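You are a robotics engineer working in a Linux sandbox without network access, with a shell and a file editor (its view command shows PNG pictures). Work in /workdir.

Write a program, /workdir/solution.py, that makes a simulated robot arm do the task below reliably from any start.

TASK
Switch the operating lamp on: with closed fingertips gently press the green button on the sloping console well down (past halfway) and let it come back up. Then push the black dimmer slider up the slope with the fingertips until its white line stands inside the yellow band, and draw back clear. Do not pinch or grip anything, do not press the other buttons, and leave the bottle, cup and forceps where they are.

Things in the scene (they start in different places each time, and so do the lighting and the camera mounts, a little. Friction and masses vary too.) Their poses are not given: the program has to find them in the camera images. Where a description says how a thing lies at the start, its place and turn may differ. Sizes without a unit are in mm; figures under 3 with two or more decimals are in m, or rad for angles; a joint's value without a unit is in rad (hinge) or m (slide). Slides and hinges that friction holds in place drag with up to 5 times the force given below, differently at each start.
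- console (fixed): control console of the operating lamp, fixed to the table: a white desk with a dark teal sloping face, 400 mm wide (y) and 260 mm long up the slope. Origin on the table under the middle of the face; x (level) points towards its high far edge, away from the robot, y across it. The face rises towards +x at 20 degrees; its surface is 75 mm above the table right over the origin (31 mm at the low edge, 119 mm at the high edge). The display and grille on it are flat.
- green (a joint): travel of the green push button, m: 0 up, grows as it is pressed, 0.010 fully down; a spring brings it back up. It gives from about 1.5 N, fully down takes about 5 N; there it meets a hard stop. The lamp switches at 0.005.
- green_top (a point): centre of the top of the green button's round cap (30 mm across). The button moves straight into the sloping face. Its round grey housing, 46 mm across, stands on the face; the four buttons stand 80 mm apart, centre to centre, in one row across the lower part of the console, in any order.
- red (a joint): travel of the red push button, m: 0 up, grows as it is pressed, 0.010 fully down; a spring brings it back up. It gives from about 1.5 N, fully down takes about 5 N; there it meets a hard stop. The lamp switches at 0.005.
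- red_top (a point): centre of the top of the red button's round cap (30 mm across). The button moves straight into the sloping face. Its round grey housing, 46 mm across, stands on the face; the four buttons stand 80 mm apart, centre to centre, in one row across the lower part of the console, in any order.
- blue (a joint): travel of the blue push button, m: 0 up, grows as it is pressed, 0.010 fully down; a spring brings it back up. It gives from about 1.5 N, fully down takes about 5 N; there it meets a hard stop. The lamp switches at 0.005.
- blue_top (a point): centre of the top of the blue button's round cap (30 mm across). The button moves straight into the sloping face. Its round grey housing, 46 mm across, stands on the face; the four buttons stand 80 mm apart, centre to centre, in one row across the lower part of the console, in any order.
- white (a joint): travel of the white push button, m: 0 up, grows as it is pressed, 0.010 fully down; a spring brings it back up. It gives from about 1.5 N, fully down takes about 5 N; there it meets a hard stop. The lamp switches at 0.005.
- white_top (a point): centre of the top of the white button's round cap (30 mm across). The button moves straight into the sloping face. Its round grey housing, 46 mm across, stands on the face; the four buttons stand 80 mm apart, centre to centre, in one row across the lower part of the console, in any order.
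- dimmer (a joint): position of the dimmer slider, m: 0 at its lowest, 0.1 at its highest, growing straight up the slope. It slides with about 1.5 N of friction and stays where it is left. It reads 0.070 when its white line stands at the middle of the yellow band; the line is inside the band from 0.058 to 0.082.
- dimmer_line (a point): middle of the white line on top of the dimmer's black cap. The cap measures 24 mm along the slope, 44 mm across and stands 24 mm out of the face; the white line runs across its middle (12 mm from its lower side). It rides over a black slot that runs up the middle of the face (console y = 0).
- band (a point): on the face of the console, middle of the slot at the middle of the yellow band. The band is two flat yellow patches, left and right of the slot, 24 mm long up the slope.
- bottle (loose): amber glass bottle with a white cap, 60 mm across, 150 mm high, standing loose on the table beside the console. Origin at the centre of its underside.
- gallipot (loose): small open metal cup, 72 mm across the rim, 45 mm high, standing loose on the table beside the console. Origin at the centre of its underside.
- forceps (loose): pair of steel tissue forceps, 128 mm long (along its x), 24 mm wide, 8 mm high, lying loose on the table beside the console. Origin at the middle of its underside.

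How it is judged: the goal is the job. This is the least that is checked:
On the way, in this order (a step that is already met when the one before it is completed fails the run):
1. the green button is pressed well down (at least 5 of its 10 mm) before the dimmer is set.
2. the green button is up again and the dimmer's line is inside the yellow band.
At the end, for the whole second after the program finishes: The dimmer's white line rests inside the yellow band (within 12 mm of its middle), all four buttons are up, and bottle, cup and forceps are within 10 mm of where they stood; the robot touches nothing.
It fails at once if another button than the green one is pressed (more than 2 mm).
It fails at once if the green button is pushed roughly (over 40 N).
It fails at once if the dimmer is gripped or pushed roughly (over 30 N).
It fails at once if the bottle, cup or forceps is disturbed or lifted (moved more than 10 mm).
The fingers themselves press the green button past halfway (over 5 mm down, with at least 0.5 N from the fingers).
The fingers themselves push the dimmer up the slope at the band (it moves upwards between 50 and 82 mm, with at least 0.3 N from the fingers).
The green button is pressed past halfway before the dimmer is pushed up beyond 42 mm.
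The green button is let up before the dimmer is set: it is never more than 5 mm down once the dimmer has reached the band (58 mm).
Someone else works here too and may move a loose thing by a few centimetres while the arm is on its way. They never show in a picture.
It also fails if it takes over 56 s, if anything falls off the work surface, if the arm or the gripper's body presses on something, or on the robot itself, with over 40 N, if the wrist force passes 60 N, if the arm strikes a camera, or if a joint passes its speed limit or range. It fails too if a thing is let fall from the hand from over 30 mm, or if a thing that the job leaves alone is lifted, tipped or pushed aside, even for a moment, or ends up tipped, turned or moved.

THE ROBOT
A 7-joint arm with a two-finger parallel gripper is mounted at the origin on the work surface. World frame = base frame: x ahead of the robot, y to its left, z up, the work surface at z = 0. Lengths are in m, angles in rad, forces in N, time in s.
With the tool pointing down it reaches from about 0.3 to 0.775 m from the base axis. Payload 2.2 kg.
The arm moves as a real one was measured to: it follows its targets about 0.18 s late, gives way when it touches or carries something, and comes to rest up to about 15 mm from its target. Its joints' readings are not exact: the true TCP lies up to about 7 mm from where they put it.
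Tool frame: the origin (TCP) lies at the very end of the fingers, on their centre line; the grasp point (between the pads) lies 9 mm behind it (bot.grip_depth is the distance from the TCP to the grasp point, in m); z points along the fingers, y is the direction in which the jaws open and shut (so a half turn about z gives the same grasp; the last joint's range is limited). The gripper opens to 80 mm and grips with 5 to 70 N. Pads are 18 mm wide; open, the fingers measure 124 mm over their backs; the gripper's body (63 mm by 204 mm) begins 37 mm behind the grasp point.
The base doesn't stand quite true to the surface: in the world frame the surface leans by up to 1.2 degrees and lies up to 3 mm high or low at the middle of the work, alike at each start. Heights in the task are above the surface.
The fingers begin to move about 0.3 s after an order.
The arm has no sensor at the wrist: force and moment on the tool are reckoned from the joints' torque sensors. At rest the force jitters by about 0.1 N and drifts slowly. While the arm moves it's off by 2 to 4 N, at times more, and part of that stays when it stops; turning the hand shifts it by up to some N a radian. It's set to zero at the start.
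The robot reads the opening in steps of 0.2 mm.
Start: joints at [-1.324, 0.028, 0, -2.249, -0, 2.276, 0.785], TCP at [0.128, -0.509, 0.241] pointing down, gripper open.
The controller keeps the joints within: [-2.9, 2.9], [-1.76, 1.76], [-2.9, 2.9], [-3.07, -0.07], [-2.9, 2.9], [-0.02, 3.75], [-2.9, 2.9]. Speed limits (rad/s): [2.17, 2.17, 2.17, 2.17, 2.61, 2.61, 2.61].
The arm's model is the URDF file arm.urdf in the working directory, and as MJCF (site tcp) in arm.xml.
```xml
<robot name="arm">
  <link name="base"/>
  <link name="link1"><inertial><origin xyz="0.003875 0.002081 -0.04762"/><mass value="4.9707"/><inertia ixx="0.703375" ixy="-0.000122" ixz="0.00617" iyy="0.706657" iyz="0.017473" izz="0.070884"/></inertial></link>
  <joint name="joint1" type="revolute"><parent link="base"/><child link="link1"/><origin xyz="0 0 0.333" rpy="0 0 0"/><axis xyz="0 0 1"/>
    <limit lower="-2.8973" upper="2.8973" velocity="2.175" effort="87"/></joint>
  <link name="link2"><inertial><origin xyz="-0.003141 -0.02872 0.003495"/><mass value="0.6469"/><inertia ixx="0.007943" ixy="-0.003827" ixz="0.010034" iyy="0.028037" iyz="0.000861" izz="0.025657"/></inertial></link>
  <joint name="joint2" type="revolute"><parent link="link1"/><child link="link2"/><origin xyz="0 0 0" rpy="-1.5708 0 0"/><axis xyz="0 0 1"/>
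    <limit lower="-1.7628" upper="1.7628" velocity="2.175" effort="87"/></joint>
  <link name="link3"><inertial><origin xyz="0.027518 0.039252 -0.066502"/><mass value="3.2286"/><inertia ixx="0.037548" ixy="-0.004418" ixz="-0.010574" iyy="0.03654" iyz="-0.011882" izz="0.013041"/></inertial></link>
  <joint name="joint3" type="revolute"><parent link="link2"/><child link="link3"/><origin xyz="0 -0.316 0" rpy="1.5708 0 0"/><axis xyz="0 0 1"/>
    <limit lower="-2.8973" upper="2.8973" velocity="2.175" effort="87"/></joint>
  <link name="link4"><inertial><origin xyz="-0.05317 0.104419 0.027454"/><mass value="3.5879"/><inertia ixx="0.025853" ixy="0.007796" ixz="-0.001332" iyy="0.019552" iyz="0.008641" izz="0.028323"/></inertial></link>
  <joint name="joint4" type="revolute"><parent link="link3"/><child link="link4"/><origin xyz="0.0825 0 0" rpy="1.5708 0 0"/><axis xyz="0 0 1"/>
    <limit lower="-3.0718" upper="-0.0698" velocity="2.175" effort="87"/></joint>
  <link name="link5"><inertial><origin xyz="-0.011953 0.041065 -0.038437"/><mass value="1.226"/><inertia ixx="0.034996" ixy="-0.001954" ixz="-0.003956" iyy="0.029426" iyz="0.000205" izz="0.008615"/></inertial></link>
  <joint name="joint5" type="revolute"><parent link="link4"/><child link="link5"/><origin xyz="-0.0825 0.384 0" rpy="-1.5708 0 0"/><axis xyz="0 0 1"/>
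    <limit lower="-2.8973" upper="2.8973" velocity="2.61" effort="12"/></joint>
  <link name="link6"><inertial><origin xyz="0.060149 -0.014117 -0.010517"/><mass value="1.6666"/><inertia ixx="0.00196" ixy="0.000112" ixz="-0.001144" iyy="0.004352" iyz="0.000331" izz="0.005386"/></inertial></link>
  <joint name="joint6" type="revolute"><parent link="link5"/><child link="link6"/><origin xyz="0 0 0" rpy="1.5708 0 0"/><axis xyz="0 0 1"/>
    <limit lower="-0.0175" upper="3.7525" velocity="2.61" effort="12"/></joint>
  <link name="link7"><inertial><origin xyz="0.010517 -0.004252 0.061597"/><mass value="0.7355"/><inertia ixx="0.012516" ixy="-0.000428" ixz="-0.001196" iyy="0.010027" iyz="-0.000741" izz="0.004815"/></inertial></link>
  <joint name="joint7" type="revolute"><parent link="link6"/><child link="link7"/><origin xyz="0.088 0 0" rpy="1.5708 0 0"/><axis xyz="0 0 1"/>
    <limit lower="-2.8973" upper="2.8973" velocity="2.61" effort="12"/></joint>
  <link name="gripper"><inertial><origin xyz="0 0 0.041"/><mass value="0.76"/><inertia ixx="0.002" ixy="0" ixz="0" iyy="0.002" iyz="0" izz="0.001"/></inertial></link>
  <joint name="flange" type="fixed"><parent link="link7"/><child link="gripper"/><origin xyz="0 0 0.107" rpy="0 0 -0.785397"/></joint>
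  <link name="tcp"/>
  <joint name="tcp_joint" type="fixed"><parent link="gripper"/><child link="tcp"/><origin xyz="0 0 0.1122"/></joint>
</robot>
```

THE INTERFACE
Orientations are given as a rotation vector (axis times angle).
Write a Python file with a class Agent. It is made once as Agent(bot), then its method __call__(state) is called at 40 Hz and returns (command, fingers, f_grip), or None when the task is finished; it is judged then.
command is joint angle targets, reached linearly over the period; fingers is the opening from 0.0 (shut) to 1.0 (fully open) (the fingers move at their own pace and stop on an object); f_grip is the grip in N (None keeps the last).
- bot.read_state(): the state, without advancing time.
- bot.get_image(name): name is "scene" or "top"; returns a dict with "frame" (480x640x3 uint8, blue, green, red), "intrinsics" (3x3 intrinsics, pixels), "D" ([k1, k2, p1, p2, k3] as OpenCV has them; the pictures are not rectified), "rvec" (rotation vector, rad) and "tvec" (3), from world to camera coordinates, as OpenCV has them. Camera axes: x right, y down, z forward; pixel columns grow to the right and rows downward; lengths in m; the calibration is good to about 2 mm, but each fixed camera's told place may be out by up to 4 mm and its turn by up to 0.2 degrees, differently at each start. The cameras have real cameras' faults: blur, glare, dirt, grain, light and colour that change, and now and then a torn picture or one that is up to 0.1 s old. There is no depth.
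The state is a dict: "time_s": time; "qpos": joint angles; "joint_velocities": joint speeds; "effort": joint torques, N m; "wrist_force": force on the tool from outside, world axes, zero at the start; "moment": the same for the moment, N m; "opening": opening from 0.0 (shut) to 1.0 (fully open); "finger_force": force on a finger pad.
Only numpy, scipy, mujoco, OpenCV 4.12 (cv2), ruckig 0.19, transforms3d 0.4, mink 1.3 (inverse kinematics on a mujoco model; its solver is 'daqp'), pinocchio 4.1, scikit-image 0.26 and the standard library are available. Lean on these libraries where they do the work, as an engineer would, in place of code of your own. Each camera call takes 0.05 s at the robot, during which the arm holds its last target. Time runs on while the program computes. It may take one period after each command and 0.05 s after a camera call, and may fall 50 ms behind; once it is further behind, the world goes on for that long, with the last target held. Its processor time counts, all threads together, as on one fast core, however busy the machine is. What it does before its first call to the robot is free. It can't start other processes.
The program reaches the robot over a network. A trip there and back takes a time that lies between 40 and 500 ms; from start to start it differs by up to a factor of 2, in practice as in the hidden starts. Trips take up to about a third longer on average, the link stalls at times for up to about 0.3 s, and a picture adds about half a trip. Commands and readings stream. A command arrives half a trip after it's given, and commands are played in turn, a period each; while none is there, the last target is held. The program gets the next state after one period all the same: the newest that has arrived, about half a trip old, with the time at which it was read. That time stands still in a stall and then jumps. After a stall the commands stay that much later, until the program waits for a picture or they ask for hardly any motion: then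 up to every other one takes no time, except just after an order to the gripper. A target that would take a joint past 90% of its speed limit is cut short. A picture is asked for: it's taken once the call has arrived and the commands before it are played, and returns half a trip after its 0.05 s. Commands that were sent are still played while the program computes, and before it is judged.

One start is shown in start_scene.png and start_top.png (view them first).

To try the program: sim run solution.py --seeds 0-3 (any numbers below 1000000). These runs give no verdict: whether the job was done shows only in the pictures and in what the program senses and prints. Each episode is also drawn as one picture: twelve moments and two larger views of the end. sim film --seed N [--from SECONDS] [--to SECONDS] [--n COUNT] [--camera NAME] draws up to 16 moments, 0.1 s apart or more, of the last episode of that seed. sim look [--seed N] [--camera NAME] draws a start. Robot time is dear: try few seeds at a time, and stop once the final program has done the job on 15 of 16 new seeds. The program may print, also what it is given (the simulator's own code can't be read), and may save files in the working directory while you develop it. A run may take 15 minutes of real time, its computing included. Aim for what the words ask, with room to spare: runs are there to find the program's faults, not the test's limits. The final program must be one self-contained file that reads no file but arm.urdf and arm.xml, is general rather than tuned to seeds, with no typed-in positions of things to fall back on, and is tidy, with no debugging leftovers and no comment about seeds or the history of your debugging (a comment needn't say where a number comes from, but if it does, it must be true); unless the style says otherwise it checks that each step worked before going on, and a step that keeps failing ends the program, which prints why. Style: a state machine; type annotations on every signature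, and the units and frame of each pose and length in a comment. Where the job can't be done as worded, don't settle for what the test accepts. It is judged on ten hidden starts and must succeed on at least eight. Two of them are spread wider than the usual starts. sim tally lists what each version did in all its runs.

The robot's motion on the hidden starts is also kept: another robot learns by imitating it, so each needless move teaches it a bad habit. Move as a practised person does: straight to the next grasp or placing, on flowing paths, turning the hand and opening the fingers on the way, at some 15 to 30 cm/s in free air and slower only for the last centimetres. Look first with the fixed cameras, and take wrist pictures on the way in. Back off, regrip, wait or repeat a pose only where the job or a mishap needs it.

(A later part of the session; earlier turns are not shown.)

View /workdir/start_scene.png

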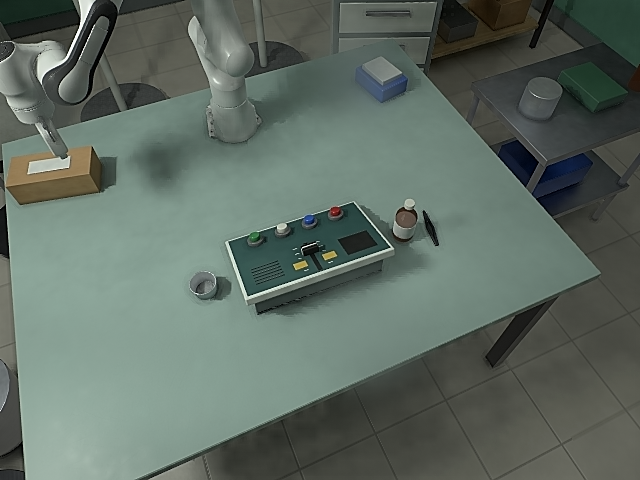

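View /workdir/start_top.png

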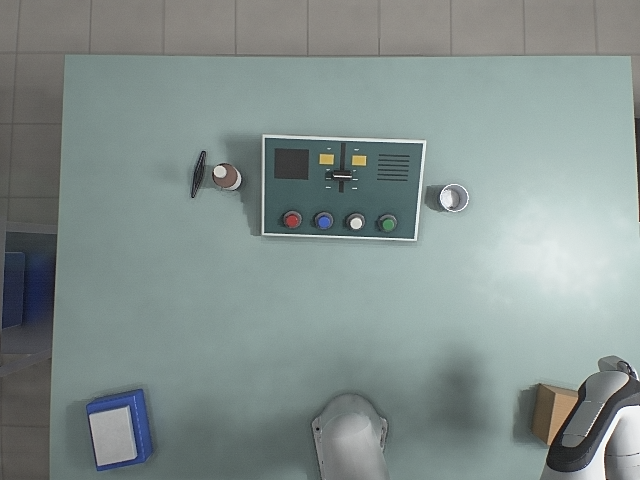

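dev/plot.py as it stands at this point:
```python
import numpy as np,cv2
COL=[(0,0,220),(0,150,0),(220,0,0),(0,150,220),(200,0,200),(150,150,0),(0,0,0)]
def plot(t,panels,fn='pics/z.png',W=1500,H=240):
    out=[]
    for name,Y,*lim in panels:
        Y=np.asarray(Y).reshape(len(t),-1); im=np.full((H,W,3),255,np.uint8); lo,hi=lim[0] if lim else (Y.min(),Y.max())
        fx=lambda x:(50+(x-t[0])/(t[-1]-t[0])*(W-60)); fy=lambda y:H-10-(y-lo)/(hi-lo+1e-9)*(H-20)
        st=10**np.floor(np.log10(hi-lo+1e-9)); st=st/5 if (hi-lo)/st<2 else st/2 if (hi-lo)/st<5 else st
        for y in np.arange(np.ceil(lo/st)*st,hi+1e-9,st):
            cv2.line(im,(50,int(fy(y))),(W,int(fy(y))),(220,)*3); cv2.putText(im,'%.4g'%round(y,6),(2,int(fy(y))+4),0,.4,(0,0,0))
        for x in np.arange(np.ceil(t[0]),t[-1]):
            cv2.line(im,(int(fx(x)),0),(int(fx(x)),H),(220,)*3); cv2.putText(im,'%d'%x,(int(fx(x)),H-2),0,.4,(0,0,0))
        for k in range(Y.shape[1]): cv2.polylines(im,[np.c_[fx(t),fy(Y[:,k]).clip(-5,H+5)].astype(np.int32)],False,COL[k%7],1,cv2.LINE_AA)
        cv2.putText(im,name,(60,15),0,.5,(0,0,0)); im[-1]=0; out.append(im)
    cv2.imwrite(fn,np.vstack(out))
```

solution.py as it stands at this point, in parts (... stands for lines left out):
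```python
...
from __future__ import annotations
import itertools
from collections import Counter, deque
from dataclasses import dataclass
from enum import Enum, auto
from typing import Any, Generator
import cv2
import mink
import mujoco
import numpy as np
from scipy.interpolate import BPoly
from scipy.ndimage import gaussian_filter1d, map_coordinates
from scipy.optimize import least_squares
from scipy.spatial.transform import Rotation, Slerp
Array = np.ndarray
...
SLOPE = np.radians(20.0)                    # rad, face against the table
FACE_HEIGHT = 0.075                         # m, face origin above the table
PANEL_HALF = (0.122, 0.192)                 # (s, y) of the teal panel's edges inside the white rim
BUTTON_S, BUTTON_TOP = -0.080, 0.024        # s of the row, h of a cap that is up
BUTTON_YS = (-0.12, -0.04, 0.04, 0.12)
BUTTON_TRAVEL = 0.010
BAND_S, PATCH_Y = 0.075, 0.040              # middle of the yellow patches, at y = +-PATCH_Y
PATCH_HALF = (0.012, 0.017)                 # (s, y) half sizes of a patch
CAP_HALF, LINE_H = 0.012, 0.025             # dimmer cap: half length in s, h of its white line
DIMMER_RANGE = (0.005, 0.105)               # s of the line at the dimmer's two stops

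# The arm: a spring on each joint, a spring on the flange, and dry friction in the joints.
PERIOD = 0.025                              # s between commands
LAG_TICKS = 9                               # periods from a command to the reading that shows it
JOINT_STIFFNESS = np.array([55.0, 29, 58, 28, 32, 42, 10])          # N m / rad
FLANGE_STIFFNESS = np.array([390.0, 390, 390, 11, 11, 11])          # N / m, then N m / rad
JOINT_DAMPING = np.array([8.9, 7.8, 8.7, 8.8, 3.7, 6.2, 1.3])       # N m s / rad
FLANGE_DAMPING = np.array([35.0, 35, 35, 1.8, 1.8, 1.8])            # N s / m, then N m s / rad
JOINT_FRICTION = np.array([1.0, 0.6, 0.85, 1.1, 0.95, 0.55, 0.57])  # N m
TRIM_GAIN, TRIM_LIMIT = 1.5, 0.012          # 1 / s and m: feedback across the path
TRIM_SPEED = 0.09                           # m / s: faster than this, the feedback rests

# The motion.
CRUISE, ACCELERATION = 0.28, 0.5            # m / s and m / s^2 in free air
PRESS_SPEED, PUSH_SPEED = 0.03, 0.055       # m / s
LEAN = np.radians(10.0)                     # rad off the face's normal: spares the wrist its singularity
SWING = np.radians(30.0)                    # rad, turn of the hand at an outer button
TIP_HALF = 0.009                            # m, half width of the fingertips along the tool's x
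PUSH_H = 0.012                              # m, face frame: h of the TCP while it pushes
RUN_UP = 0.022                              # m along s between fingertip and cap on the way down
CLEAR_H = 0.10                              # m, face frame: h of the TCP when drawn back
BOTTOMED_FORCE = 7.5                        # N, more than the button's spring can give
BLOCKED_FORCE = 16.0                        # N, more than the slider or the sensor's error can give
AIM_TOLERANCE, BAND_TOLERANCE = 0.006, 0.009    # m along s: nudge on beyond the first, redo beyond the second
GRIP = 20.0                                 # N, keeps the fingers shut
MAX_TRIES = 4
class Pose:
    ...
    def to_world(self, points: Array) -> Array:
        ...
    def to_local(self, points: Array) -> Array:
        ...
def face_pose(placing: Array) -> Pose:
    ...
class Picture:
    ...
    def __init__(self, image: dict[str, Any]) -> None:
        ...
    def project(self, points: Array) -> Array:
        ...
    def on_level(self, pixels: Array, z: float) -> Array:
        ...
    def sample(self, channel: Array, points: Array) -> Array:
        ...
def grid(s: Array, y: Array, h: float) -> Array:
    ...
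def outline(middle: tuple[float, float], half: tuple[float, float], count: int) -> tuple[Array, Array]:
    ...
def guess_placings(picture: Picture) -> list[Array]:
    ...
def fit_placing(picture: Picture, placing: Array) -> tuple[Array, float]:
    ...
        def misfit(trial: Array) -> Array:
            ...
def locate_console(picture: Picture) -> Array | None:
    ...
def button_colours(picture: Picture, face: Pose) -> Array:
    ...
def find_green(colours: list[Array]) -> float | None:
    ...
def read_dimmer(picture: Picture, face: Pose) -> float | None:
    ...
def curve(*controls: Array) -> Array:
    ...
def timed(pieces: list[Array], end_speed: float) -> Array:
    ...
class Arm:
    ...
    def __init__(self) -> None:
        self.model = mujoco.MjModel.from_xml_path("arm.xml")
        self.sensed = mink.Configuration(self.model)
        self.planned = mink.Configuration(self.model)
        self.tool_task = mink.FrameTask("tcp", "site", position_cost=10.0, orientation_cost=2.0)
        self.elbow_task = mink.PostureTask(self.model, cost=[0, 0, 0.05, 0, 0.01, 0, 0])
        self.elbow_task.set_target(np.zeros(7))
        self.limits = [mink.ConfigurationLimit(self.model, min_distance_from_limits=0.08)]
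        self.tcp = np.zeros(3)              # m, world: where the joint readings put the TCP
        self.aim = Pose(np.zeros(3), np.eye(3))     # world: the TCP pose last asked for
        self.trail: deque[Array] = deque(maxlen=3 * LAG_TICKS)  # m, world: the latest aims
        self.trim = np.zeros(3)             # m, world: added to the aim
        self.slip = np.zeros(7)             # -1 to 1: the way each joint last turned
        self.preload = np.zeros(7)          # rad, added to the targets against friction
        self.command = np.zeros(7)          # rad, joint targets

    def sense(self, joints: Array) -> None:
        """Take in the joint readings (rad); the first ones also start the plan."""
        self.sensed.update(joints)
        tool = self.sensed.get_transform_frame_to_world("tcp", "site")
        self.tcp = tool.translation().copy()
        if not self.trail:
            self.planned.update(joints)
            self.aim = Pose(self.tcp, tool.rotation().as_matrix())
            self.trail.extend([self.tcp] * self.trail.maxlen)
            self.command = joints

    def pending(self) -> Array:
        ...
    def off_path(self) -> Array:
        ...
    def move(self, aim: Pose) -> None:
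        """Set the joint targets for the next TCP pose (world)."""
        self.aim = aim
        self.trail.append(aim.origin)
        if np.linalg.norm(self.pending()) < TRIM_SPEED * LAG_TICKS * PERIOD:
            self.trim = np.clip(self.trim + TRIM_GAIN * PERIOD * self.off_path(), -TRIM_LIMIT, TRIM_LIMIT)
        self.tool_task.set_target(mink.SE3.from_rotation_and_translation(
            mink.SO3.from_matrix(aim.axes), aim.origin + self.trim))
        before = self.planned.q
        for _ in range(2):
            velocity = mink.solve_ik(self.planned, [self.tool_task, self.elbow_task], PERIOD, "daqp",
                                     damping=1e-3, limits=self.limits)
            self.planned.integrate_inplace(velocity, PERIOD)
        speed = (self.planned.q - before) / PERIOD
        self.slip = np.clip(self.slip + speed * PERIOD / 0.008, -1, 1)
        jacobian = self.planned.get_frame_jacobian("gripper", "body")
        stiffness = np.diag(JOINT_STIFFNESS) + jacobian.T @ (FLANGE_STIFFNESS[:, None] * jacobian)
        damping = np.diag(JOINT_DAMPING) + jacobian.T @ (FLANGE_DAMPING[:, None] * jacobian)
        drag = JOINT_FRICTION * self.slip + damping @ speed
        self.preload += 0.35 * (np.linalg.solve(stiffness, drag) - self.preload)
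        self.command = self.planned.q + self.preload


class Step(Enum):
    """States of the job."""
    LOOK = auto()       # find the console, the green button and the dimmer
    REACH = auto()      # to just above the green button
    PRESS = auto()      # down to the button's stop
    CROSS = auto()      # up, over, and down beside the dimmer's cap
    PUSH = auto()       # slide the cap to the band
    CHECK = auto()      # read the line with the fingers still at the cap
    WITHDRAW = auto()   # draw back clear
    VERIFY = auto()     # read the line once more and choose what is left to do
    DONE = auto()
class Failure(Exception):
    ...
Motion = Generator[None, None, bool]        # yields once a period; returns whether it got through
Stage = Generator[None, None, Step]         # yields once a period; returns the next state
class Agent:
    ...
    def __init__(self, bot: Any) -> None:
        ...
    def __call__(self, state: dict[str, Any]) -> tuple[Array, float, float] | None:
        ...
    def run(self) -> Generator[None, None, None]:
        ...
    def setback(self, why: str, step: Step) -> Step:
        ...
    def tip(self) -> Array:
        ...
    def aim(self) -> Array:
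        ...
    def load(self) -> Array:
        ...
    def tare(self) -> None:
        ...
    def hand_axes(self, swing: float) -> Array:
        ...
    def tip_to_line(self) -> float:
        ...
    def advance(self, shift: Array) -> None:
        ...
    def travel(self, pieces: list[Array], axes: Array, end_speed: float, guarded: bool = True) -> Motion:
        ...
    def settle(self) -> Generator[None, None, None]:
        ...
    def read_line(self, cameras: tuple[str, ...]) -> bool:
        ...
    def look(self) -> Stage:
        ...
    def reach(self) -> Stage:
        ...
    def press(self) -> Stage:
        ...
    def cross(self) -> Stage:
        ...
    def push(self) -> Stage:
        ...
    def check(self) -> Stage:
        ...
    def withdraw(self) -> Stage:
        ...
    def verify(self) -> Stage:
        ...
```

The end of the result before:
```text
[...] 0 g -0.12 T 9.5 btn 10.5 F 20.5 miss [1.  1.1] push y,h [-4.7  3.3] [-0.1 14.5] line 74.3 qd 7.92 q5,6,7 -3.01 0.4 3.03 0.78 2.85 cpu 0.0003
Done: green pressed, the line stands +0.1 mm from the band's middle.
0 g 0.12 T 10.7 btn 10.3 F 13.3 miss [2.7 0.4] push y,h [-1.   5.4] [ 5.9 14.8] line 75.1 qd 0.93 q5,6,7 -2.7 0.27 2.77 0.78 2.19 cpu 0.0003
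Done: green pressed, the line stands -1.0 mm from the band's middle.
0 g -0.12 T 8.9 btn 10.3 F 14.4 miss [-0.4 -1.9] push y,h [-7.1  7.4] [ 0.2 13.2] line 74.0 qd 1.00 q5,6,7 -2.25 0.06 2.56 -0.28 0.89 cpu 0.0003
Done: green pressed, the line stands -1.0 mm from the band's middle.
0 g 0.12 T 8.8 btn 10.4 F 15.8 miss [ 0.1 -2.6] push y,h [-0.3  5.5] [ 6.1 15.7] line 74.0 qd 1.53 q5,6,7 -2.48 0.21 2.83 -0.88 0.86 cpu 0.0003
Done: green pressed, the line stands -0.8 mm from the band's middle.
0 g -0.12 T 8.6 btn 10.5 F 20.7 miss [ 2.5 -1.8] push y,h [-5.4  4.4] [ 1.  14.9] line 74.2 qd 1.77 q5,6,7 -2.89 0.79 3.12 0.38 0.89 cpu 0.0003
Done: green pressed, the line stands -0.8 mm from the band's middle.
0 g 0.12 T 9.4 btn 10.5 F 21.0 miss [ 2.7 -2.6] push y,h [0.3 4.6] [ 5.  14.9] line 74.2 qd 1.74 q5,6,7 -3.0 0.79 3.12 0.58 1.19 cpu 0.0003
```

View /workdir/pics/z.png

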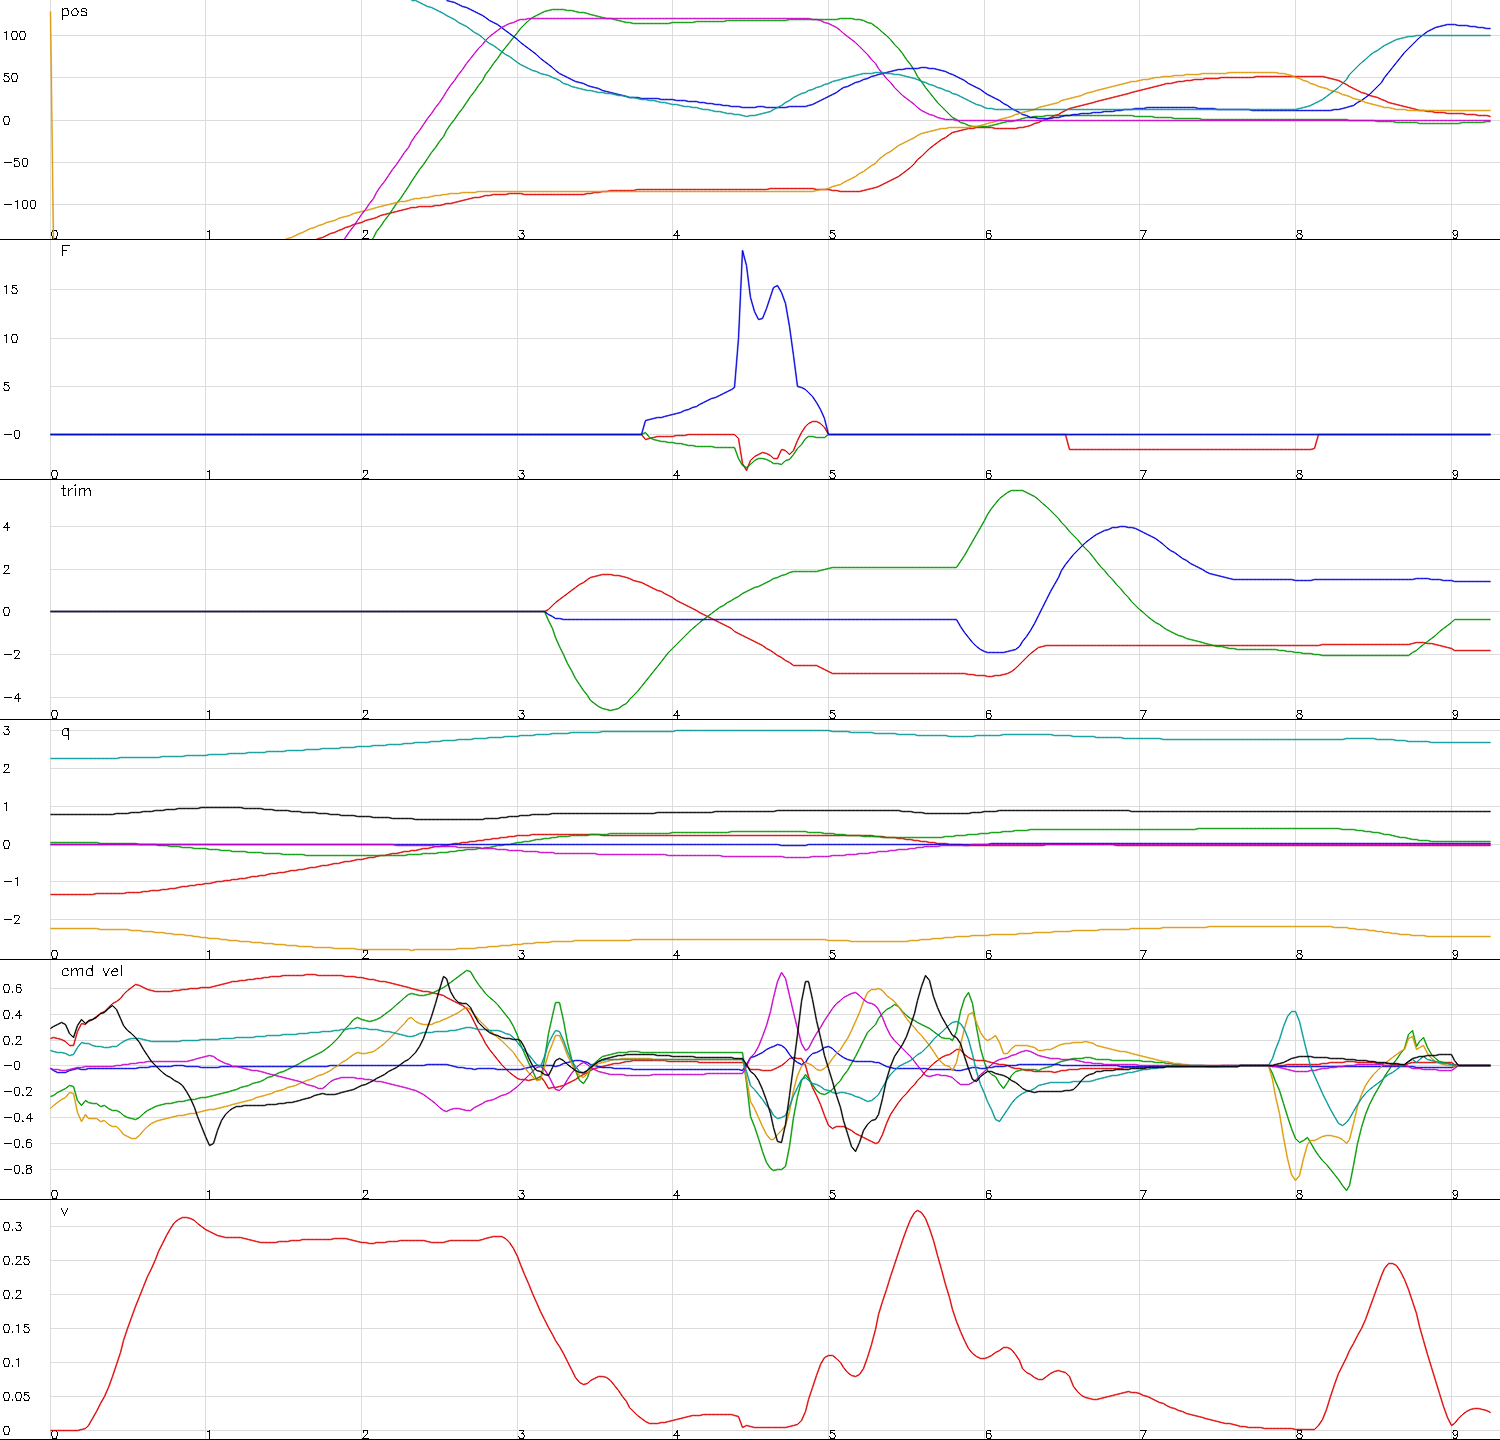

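```bash
cd /workdir; python - <<'E'
s=open('solution.py').read()
def rep(a,b):
    global s
    assert s.count(a)==1,a
    s=s.replace(a,b)
a=s.index('        before = self.planned.q\n'); b=s.index('class Step(')
s=s[:a]+'''        velocity = mink.solve_ik(self.planned, [self.tool_task, self.elbow_task], PERIOD, "daqp",
                                 damping=1e-3, limits=self.limits)
        self.planned.integrate_inplace(velocity, PERIOD)
        self.command = self.drive(self.planned.q)

    def drive(self, goal: Array) -> Array:
        """Targets (rad) that stretch the arm's springs just enough to follow goal (rad) smoothly."""
        acceleration = SMOOTHING ** 2 * (goal - self.joints) - 2 * SMOOTHING * self.speeds
        self.speeds = self.speeds + acceleration * PERIOD
        self.joints = self.joints + self.speeds * PERIOD
        self.slip = np.clip(self.slip + self.speeds * PERIOD / SLIP_ANGLE, -1, 1)
        jacobian = self.planned.get_frame_jacobian("gripper", "body")
        stiffness = np.diag(JOINT_STIFFNESS) + jacobian.T @ (FLANGE_STIFFNESS[:, None] * jacobian)
        damping = np.diag(JOINT_DAMPING) + jacobian.T @ (FLANGE_DAMPING[:, None] * jacobian)
        torque = self.planned.get_inertia_matrix() @ acceleration + damping @ self.speeds + JOINT_FRICTION * self.slip
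        return self.joints + np.linalg.solve(stiffness, torque)


'''+s[b:]
rep('''        self.preload = np.zeros(7)          # rad, added to the targets against friction
''','''        self.joints = np.zeros(7)           # rad: the smoothed plan
        self.speeds = np.zeros(7)           # rad / s: its speeds
''')
rep("self.command = joints\n","self.command = self.joints = joints\n")
rep('''min_distance_from_limits=0.08)]''','''min_distance_from_limits=0.08),
                       mink.VelocityLimit(self.model, {f"joint{n}": 1.3 for n in range(1, 8)})]''')
rep('LAG_TICKS = 9  ','LAG_TICKS = 12 ')
rep('''TRIM_GAIN, TRIM_LIMIT = 1.5''','''SLIP_ANGLE = 0.008                          # rad of turning over which friction is taken to build up
SMOOTHING = 12.0                            # rad / s, bandwidth of the filter on the planned joints
TRIM_GAIN, TRIM_LIMIT = 1.2''')
open('solution.py','w').write(s)
E
OMP_NUM_THREADS=1 python dev/bench.py | grep -v Done
```

View /workdir/pics/z.png

```text
0 g -0.12 T 9.3 btn 10.5 F 18.9 miss [0.7 0.4] push y,h [-1.8 10.4] [ 4.1 13.1] line 75.7 qd 0.99 q5,6,7 -2.76 0.18 3.08 0.78 1.55 cpu 0.0003
1 g 0.04 T 9.8 btn 10.4 F 17.4 miss [1.4 0.9] push y,h [-1.8  5.1] [ 0.2 12.4] line 75.5 qd 1.02 q5,6,7 -2.65 0.14 2.97 0.78 1.08 cpu 0.0002
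2 g -0.04 T 9.1 btn 10.5 F 18.3 miss [0.5 0.6] push y,h [-1.3 10.9] [ 3.5 13.5] line 75.9 qd 1.00 q5,6,7 -2.69 0.12 3.01 0.78 1.03 cpu 0.0002
3 g 0.04 T 9.4 btn 10.4 F 18.2 miss [0.9 0.8] push y,h [-1.8  5.4] [ 0.2 12.5] line 75.4 qd 1.02 q5,6,7 -2.62 0.1 2.96 0.78 1.06 cpu 0.0002
4 g -0.04 T 9.2 btn 10.5 F 20.1 miss [1.2 1.1] push y,h [-1.3  9.8] [ 1.7 11.5] line 75.6 qd 0.93 q5,6,7 -2.85 0.15 3.12 0.73 0.98 cpu 0.0003
5 g -0.04 T 9.6 btn 10.4 F 17.4 miss [0.1 1.6] push y,h [-1.2  6.5] [ 1.  13.8] line 75.3 qd 1.05 q5,6,7 -2.61 0.19 2.92 0.78 1.48 cpu 0.0002
6 g 0.12 T 9.5 btn 10.5 F 18.7 miss [0.6 1.3] push y,h [-1.1 10.5] [ 0.  12.4] line 75.6 qd 0.90 q5,6,7 -2.79 0.31 3.02 0.66 0.94 cpu 0.0002
7 g -0.12 T 9.7 btn 10.5 F 19.1 miss [1.2 0.6] push y,h [-1.9  5.8] [ 2.7 12.1] line 75.4 qd 0.97 q5,6,7 -2.84 0.24 3.1 0.78 1.5 cpu 0.0002
0 g -0.12 T 8.6 btn 10.5 F 20.9 miss [1.2 0.6] push y,h [-1.7  9.4] [ 1.9 12.2] line 75.8 qd 0.95 q5,6,7 -2.83 0.24 3.15 0.78 1.25 cpu 0.0003
0 g 0.12 T 9.5 btn 10.5 F 18.9 miss [0.  2.1] push y,h [-1.8  9.3] [ 0.2 12. ] line 75.6 qd 0.98 q5,6,7 -2.73 0.39 3.0 0.78 1.17 cpu 0.0003
0 g -0.12 T 9.8 btn 10.5 F 19.4 miss [-0.3  1.8] push y,h [-0.6 11. ] [ 1.  13.4] line 75.5 qd 1.86 q5,6,7 -2.99 0.36 3.03 0.78 2.82 cpu 0.0002
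0 g 0.12 T 10.8 btn 10.3 F 15.3 miss [0.3 2. ] push y,h [-1.7 10.1] [ 0.1 12.7] line 75.5 qd 0.72 q5,6,7 -2.68 0.28 2.75 0.78 2.15 cpu 0.0002
0 g -0.12 T 9.1 btn 10.3 F 14.3 miss [ 1.2 -1.6] push y,h [-0.2  9.9] [ 2.4 12.1] line 75.6 qd 1.08 q5,6,7 -2.25 0.05 2.55 -0.26 0.87 cpu 0.0003
0 g 0.12 T 9.1 btn 10.4 F 16.5 miss [ 0.6 -1.3] push y,h [-0.1 10.3] [ 1.2 13.3] line 75.6 qd 1.71 q5,6,7 -2.47 0.21 2.83 -0.88 0.85 cpu 0.0003
0 g -0.12 T 8.9 btn 10.5 F 19.5 miss [1.  0.1] push y,h [0.2 9.5] [ 0.9 12.1] line 75.6 qd 1.98 q5,6,7 -2.87 0.78 3.12 0.37 0.88 cpu 0.0002
0 g 0.12 T 9.7 btn 10.5 F 20.3 miss [0.4 0.5] push y,h [-1.   9.5] [-0.1 12.3] line 75.6 qd 2.03 q5,6,7 -2.98 0.78 3.12 0.59 1.2 cpu 0.0002
```

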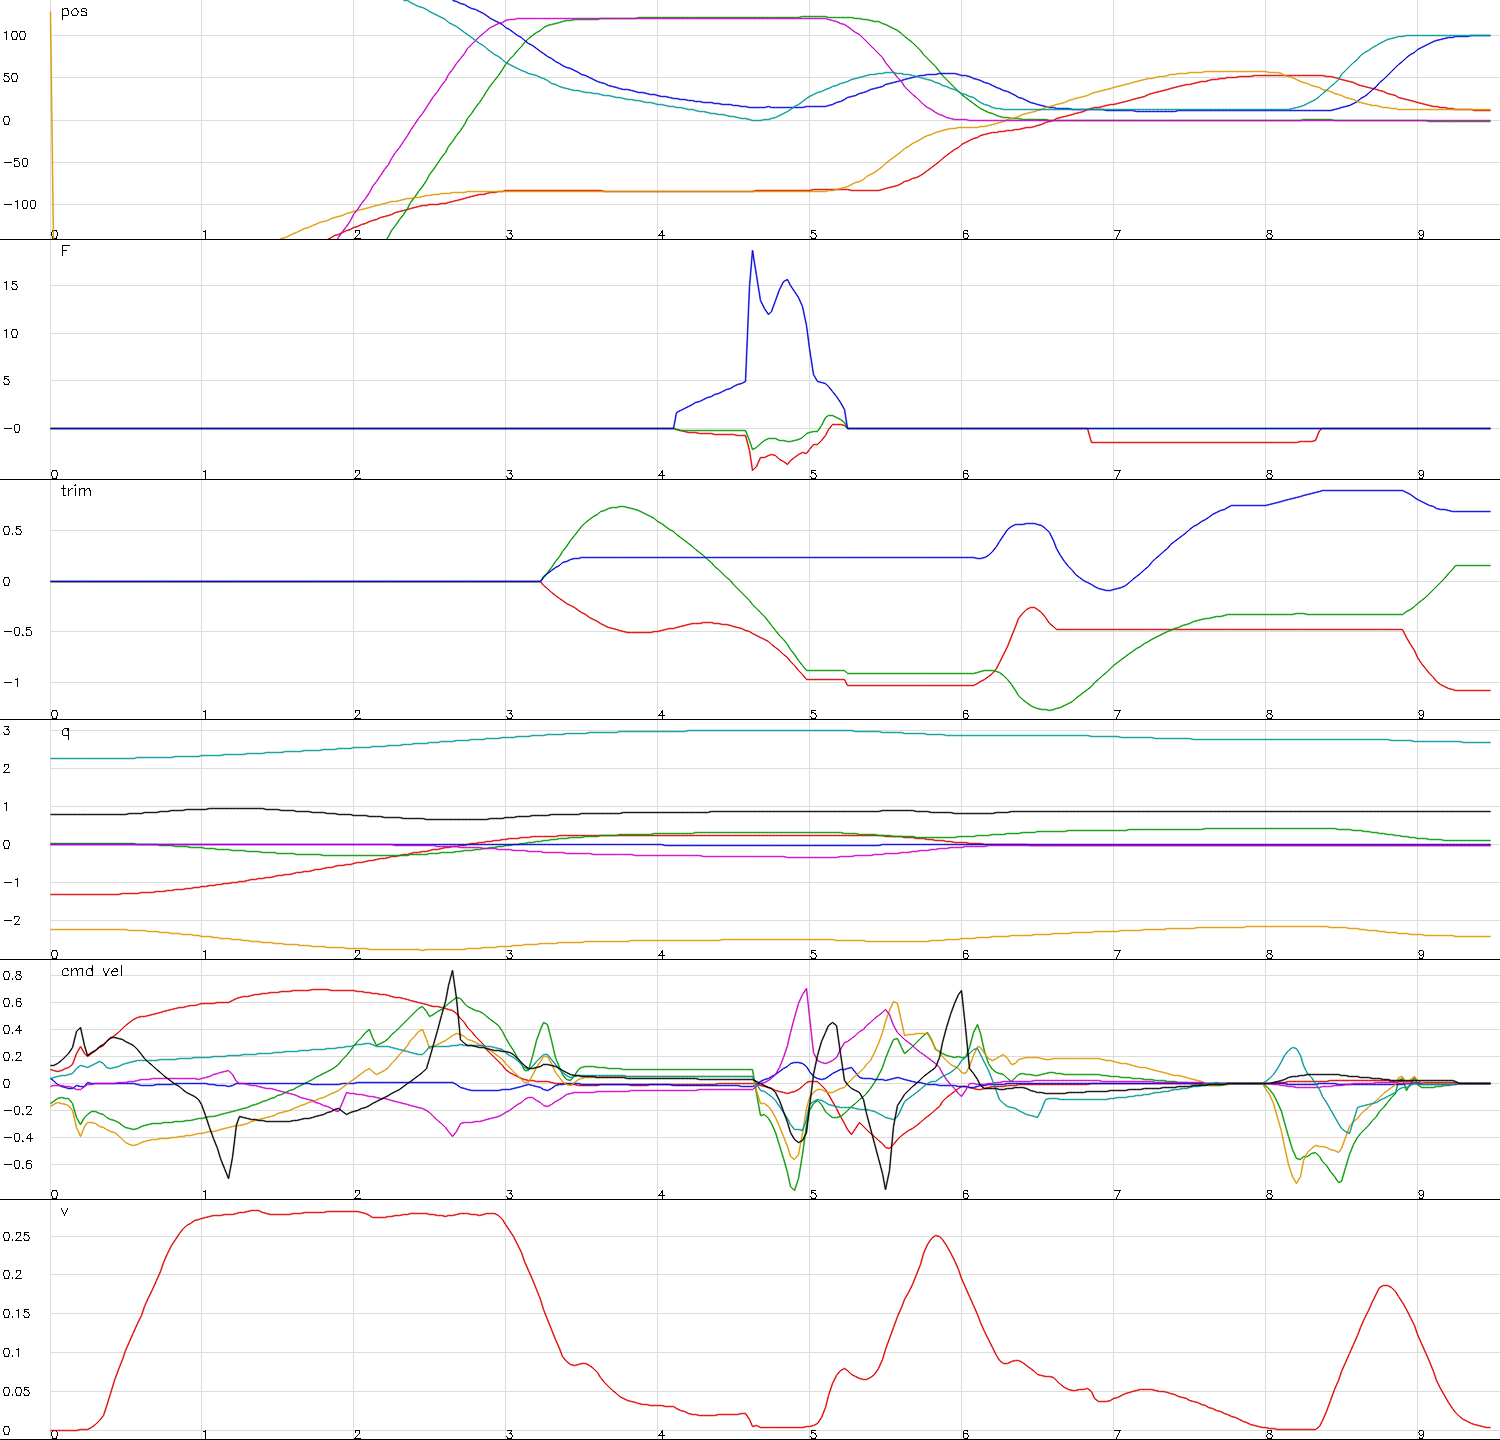

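```bash
cd /workdir; sed -i 's/^PUSH_H = 0.012/PUSH_H = 0.014/' solution.py; cat > dev/wrap.py <<'E'

import pickle
_A=Agent
class _Bot:
    def __init__(s,b,log): s.b=b; s.log=log
    def get_image(s,n):
        im=s.b.get_image(n); s.log.append((n,im)); return im
class Agent(_A):
    def __init__(s,bot):
        s.ims=[]; s.L=[]; s.ev=[]; super().__init__(_Bot(bot,s.ims))
        for n in 'look reach press cross push check withdraw verify'.split(): s.hook(n)
    def hook(s,n):
        f=getattr(s,n)
        def g():
            r=yield from f(); s.ev.append((n,len(s.L)))
            print(n,'t %.2f'%s.state['time_s'],'tip',(s.tip()*1e3).round(1),'load',s.load().round(1),'line %.1f err %.1f'%(s.line_s*1e3,s.reach_error*1e3),*(['g',s.green_y,s.face.origin.round(3)] if n=='look' else []))
            return r
        setattr(s,n,g)
    def __call__(s,st):
        r=super().__call__(st); s.L.append(np.r_[s.tip()*1e3,s.aim()*1e3,s.load(),s.arm.trim@s.face.axes*1e3,st['qpos'],s.arm.command,st['time_s'],s.arm.tcp])
        if r is None:
            n='data/r_%d.pkl'%int(abs(s.ims[0][1]['tvec'][0])*1e6); print(n)
            pickle.dump(dict(L=np.array(s.L),ims=s.ims,ev=s.ev,faces={k:(f.origin,f.axes) for k,f in s.faces.items()}),open(n,'wb'))
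        return r
E
cat > dev/show.py <<'E'
import sys,pickle,numpy as np
from plot import plot
r=pickle.load(open(sys.argv[1],'rb')); L=r['L'][1:]; t=np.arange(len(L))*.025
v=np.linalg.norm(L[4:,27:30]-L[:-4,27:30],axis=1)/np.maximum(L[4:,26]-L[:-4,26],.02)
plot(t,[('pos',L[:,:6],(-130,130)),('h',L[:,[2,5]],(-10,60)),('F',L[:,6:9]),('trim',L[:,9:12]),('v',np.r_[0,0,v,0,0]),('dt',L[:,26]-t)])
E
cat solution.py dev/wrap.py > dev/logged.py; sim run dev/logged.py --seeds 0-1
```

```text
seed 0: ran (10.63 s)
  peaks (forces smoothed over 0.04 s; joint_speed as a share of its limit): {'wrist_N': 15.67, 'joint_speed': 0.28}
  printed:
    look t 0.32 tip [-286.1 -511.9  280. ] load [ 0.  -0.1  0. ] line 28.5 err 0.0 g 0.04 [ 0.603 -0.097  0.078]
    reach t 3.38 tip [-82.2  39.5  56.8] load [-4.3 -2.3  1.3] line 28.5 err 0.0
    press t 4.47 tip [-85.3  41.1  15.6] load [-5.6 -0.4 15.5] line 28.5 err 0.0
    cross t 5.90 tip [-17.5   0.2  31.7] load [ 0.6  0.  -0.1] line 28.5 err 0.0
    push t 7.56 tip [50.8 -1.7 14.5] load [-3.2 -1.2  0.1] line 28.5 err 0.0
    check t 7.78 tip [52.1 -1.7 14.5] load [-3.2 -0.9 -0.1] line 70.0 err -4.8
    withdraw t 9.04 tip [12.3  0.8 96. ] load [ 0.1 -1.3 -0.8] line 70.0 err -4.8
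    verify t 9.25 tip [12.2  1.2 96. ] load [ 0.  -1.5 -0.9] line 71.0 err -4.8
    Done: green pressed, the line stands -4.0 mm from the band's middle.
    data/r_67129.pkl
seed 1: ran (11.49 s)
  peaks (forces smoothed over 0.04 s; joint_speed as a share of its limit): {'wrist_N': 18.47, 'joint_speed': 0.31}
  printed:
    look t 0.29 tip [-273.5 -666.6  284.1] load [-0.  0. -0.] line 22.5 err 0.0 g -0.12 [0.575 0.101 0.075]
    reach t 3.32 tip [ -82.5 -120.4   56. ] load [0.9 2.3 0.7] line 22.5 err 0.0
    press t 4.26 tip [ -85.  -119.    15.6] load [-6.6 -0.5 17.8] line 22.5 err 0.0
    cross t 5.92 tip [-22.9  -2.2  28. ] load [-0.8  0.6  0.3] line 22.5 err 0.0
    push t 7.69 tip [50.8  1.9 14.7] load [-4.2  2.9  1.1] line 22.5 err 0.0
    check t 7.92 tip [52.1  1.9 14.7] load [-4.1  3.   1.1] line 67.5 err -7.4
    push t 8.49 tip [58.3  1.8 14.7] load [-4.2  3.3  1.7] line 67.5 err -7.4
    check t 8.68 tip [59.3  1.7 14.7] load [-4.3  3.3  1.8] line 74.5 err -7.5
    withdraw t 9.93 tip [18.8 -4.4 95.3] load [-1.1  0.  -0.8] line 74.5 err -7.5
    verify t 10.12 tip [18.5 -3.5 95.4] load [-0.9 -0.1 -0.8] line 75.5 err -7.5
    Done: green pressed, the line stands +0.5 mm from the band's middle.
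    data/r_87538.pkl
seed 0 drawn, picture: /workdir/pics/film_11_0.png
seed 1 drawn, picture: /workdir/pics/film_11_1.png
2 run
```

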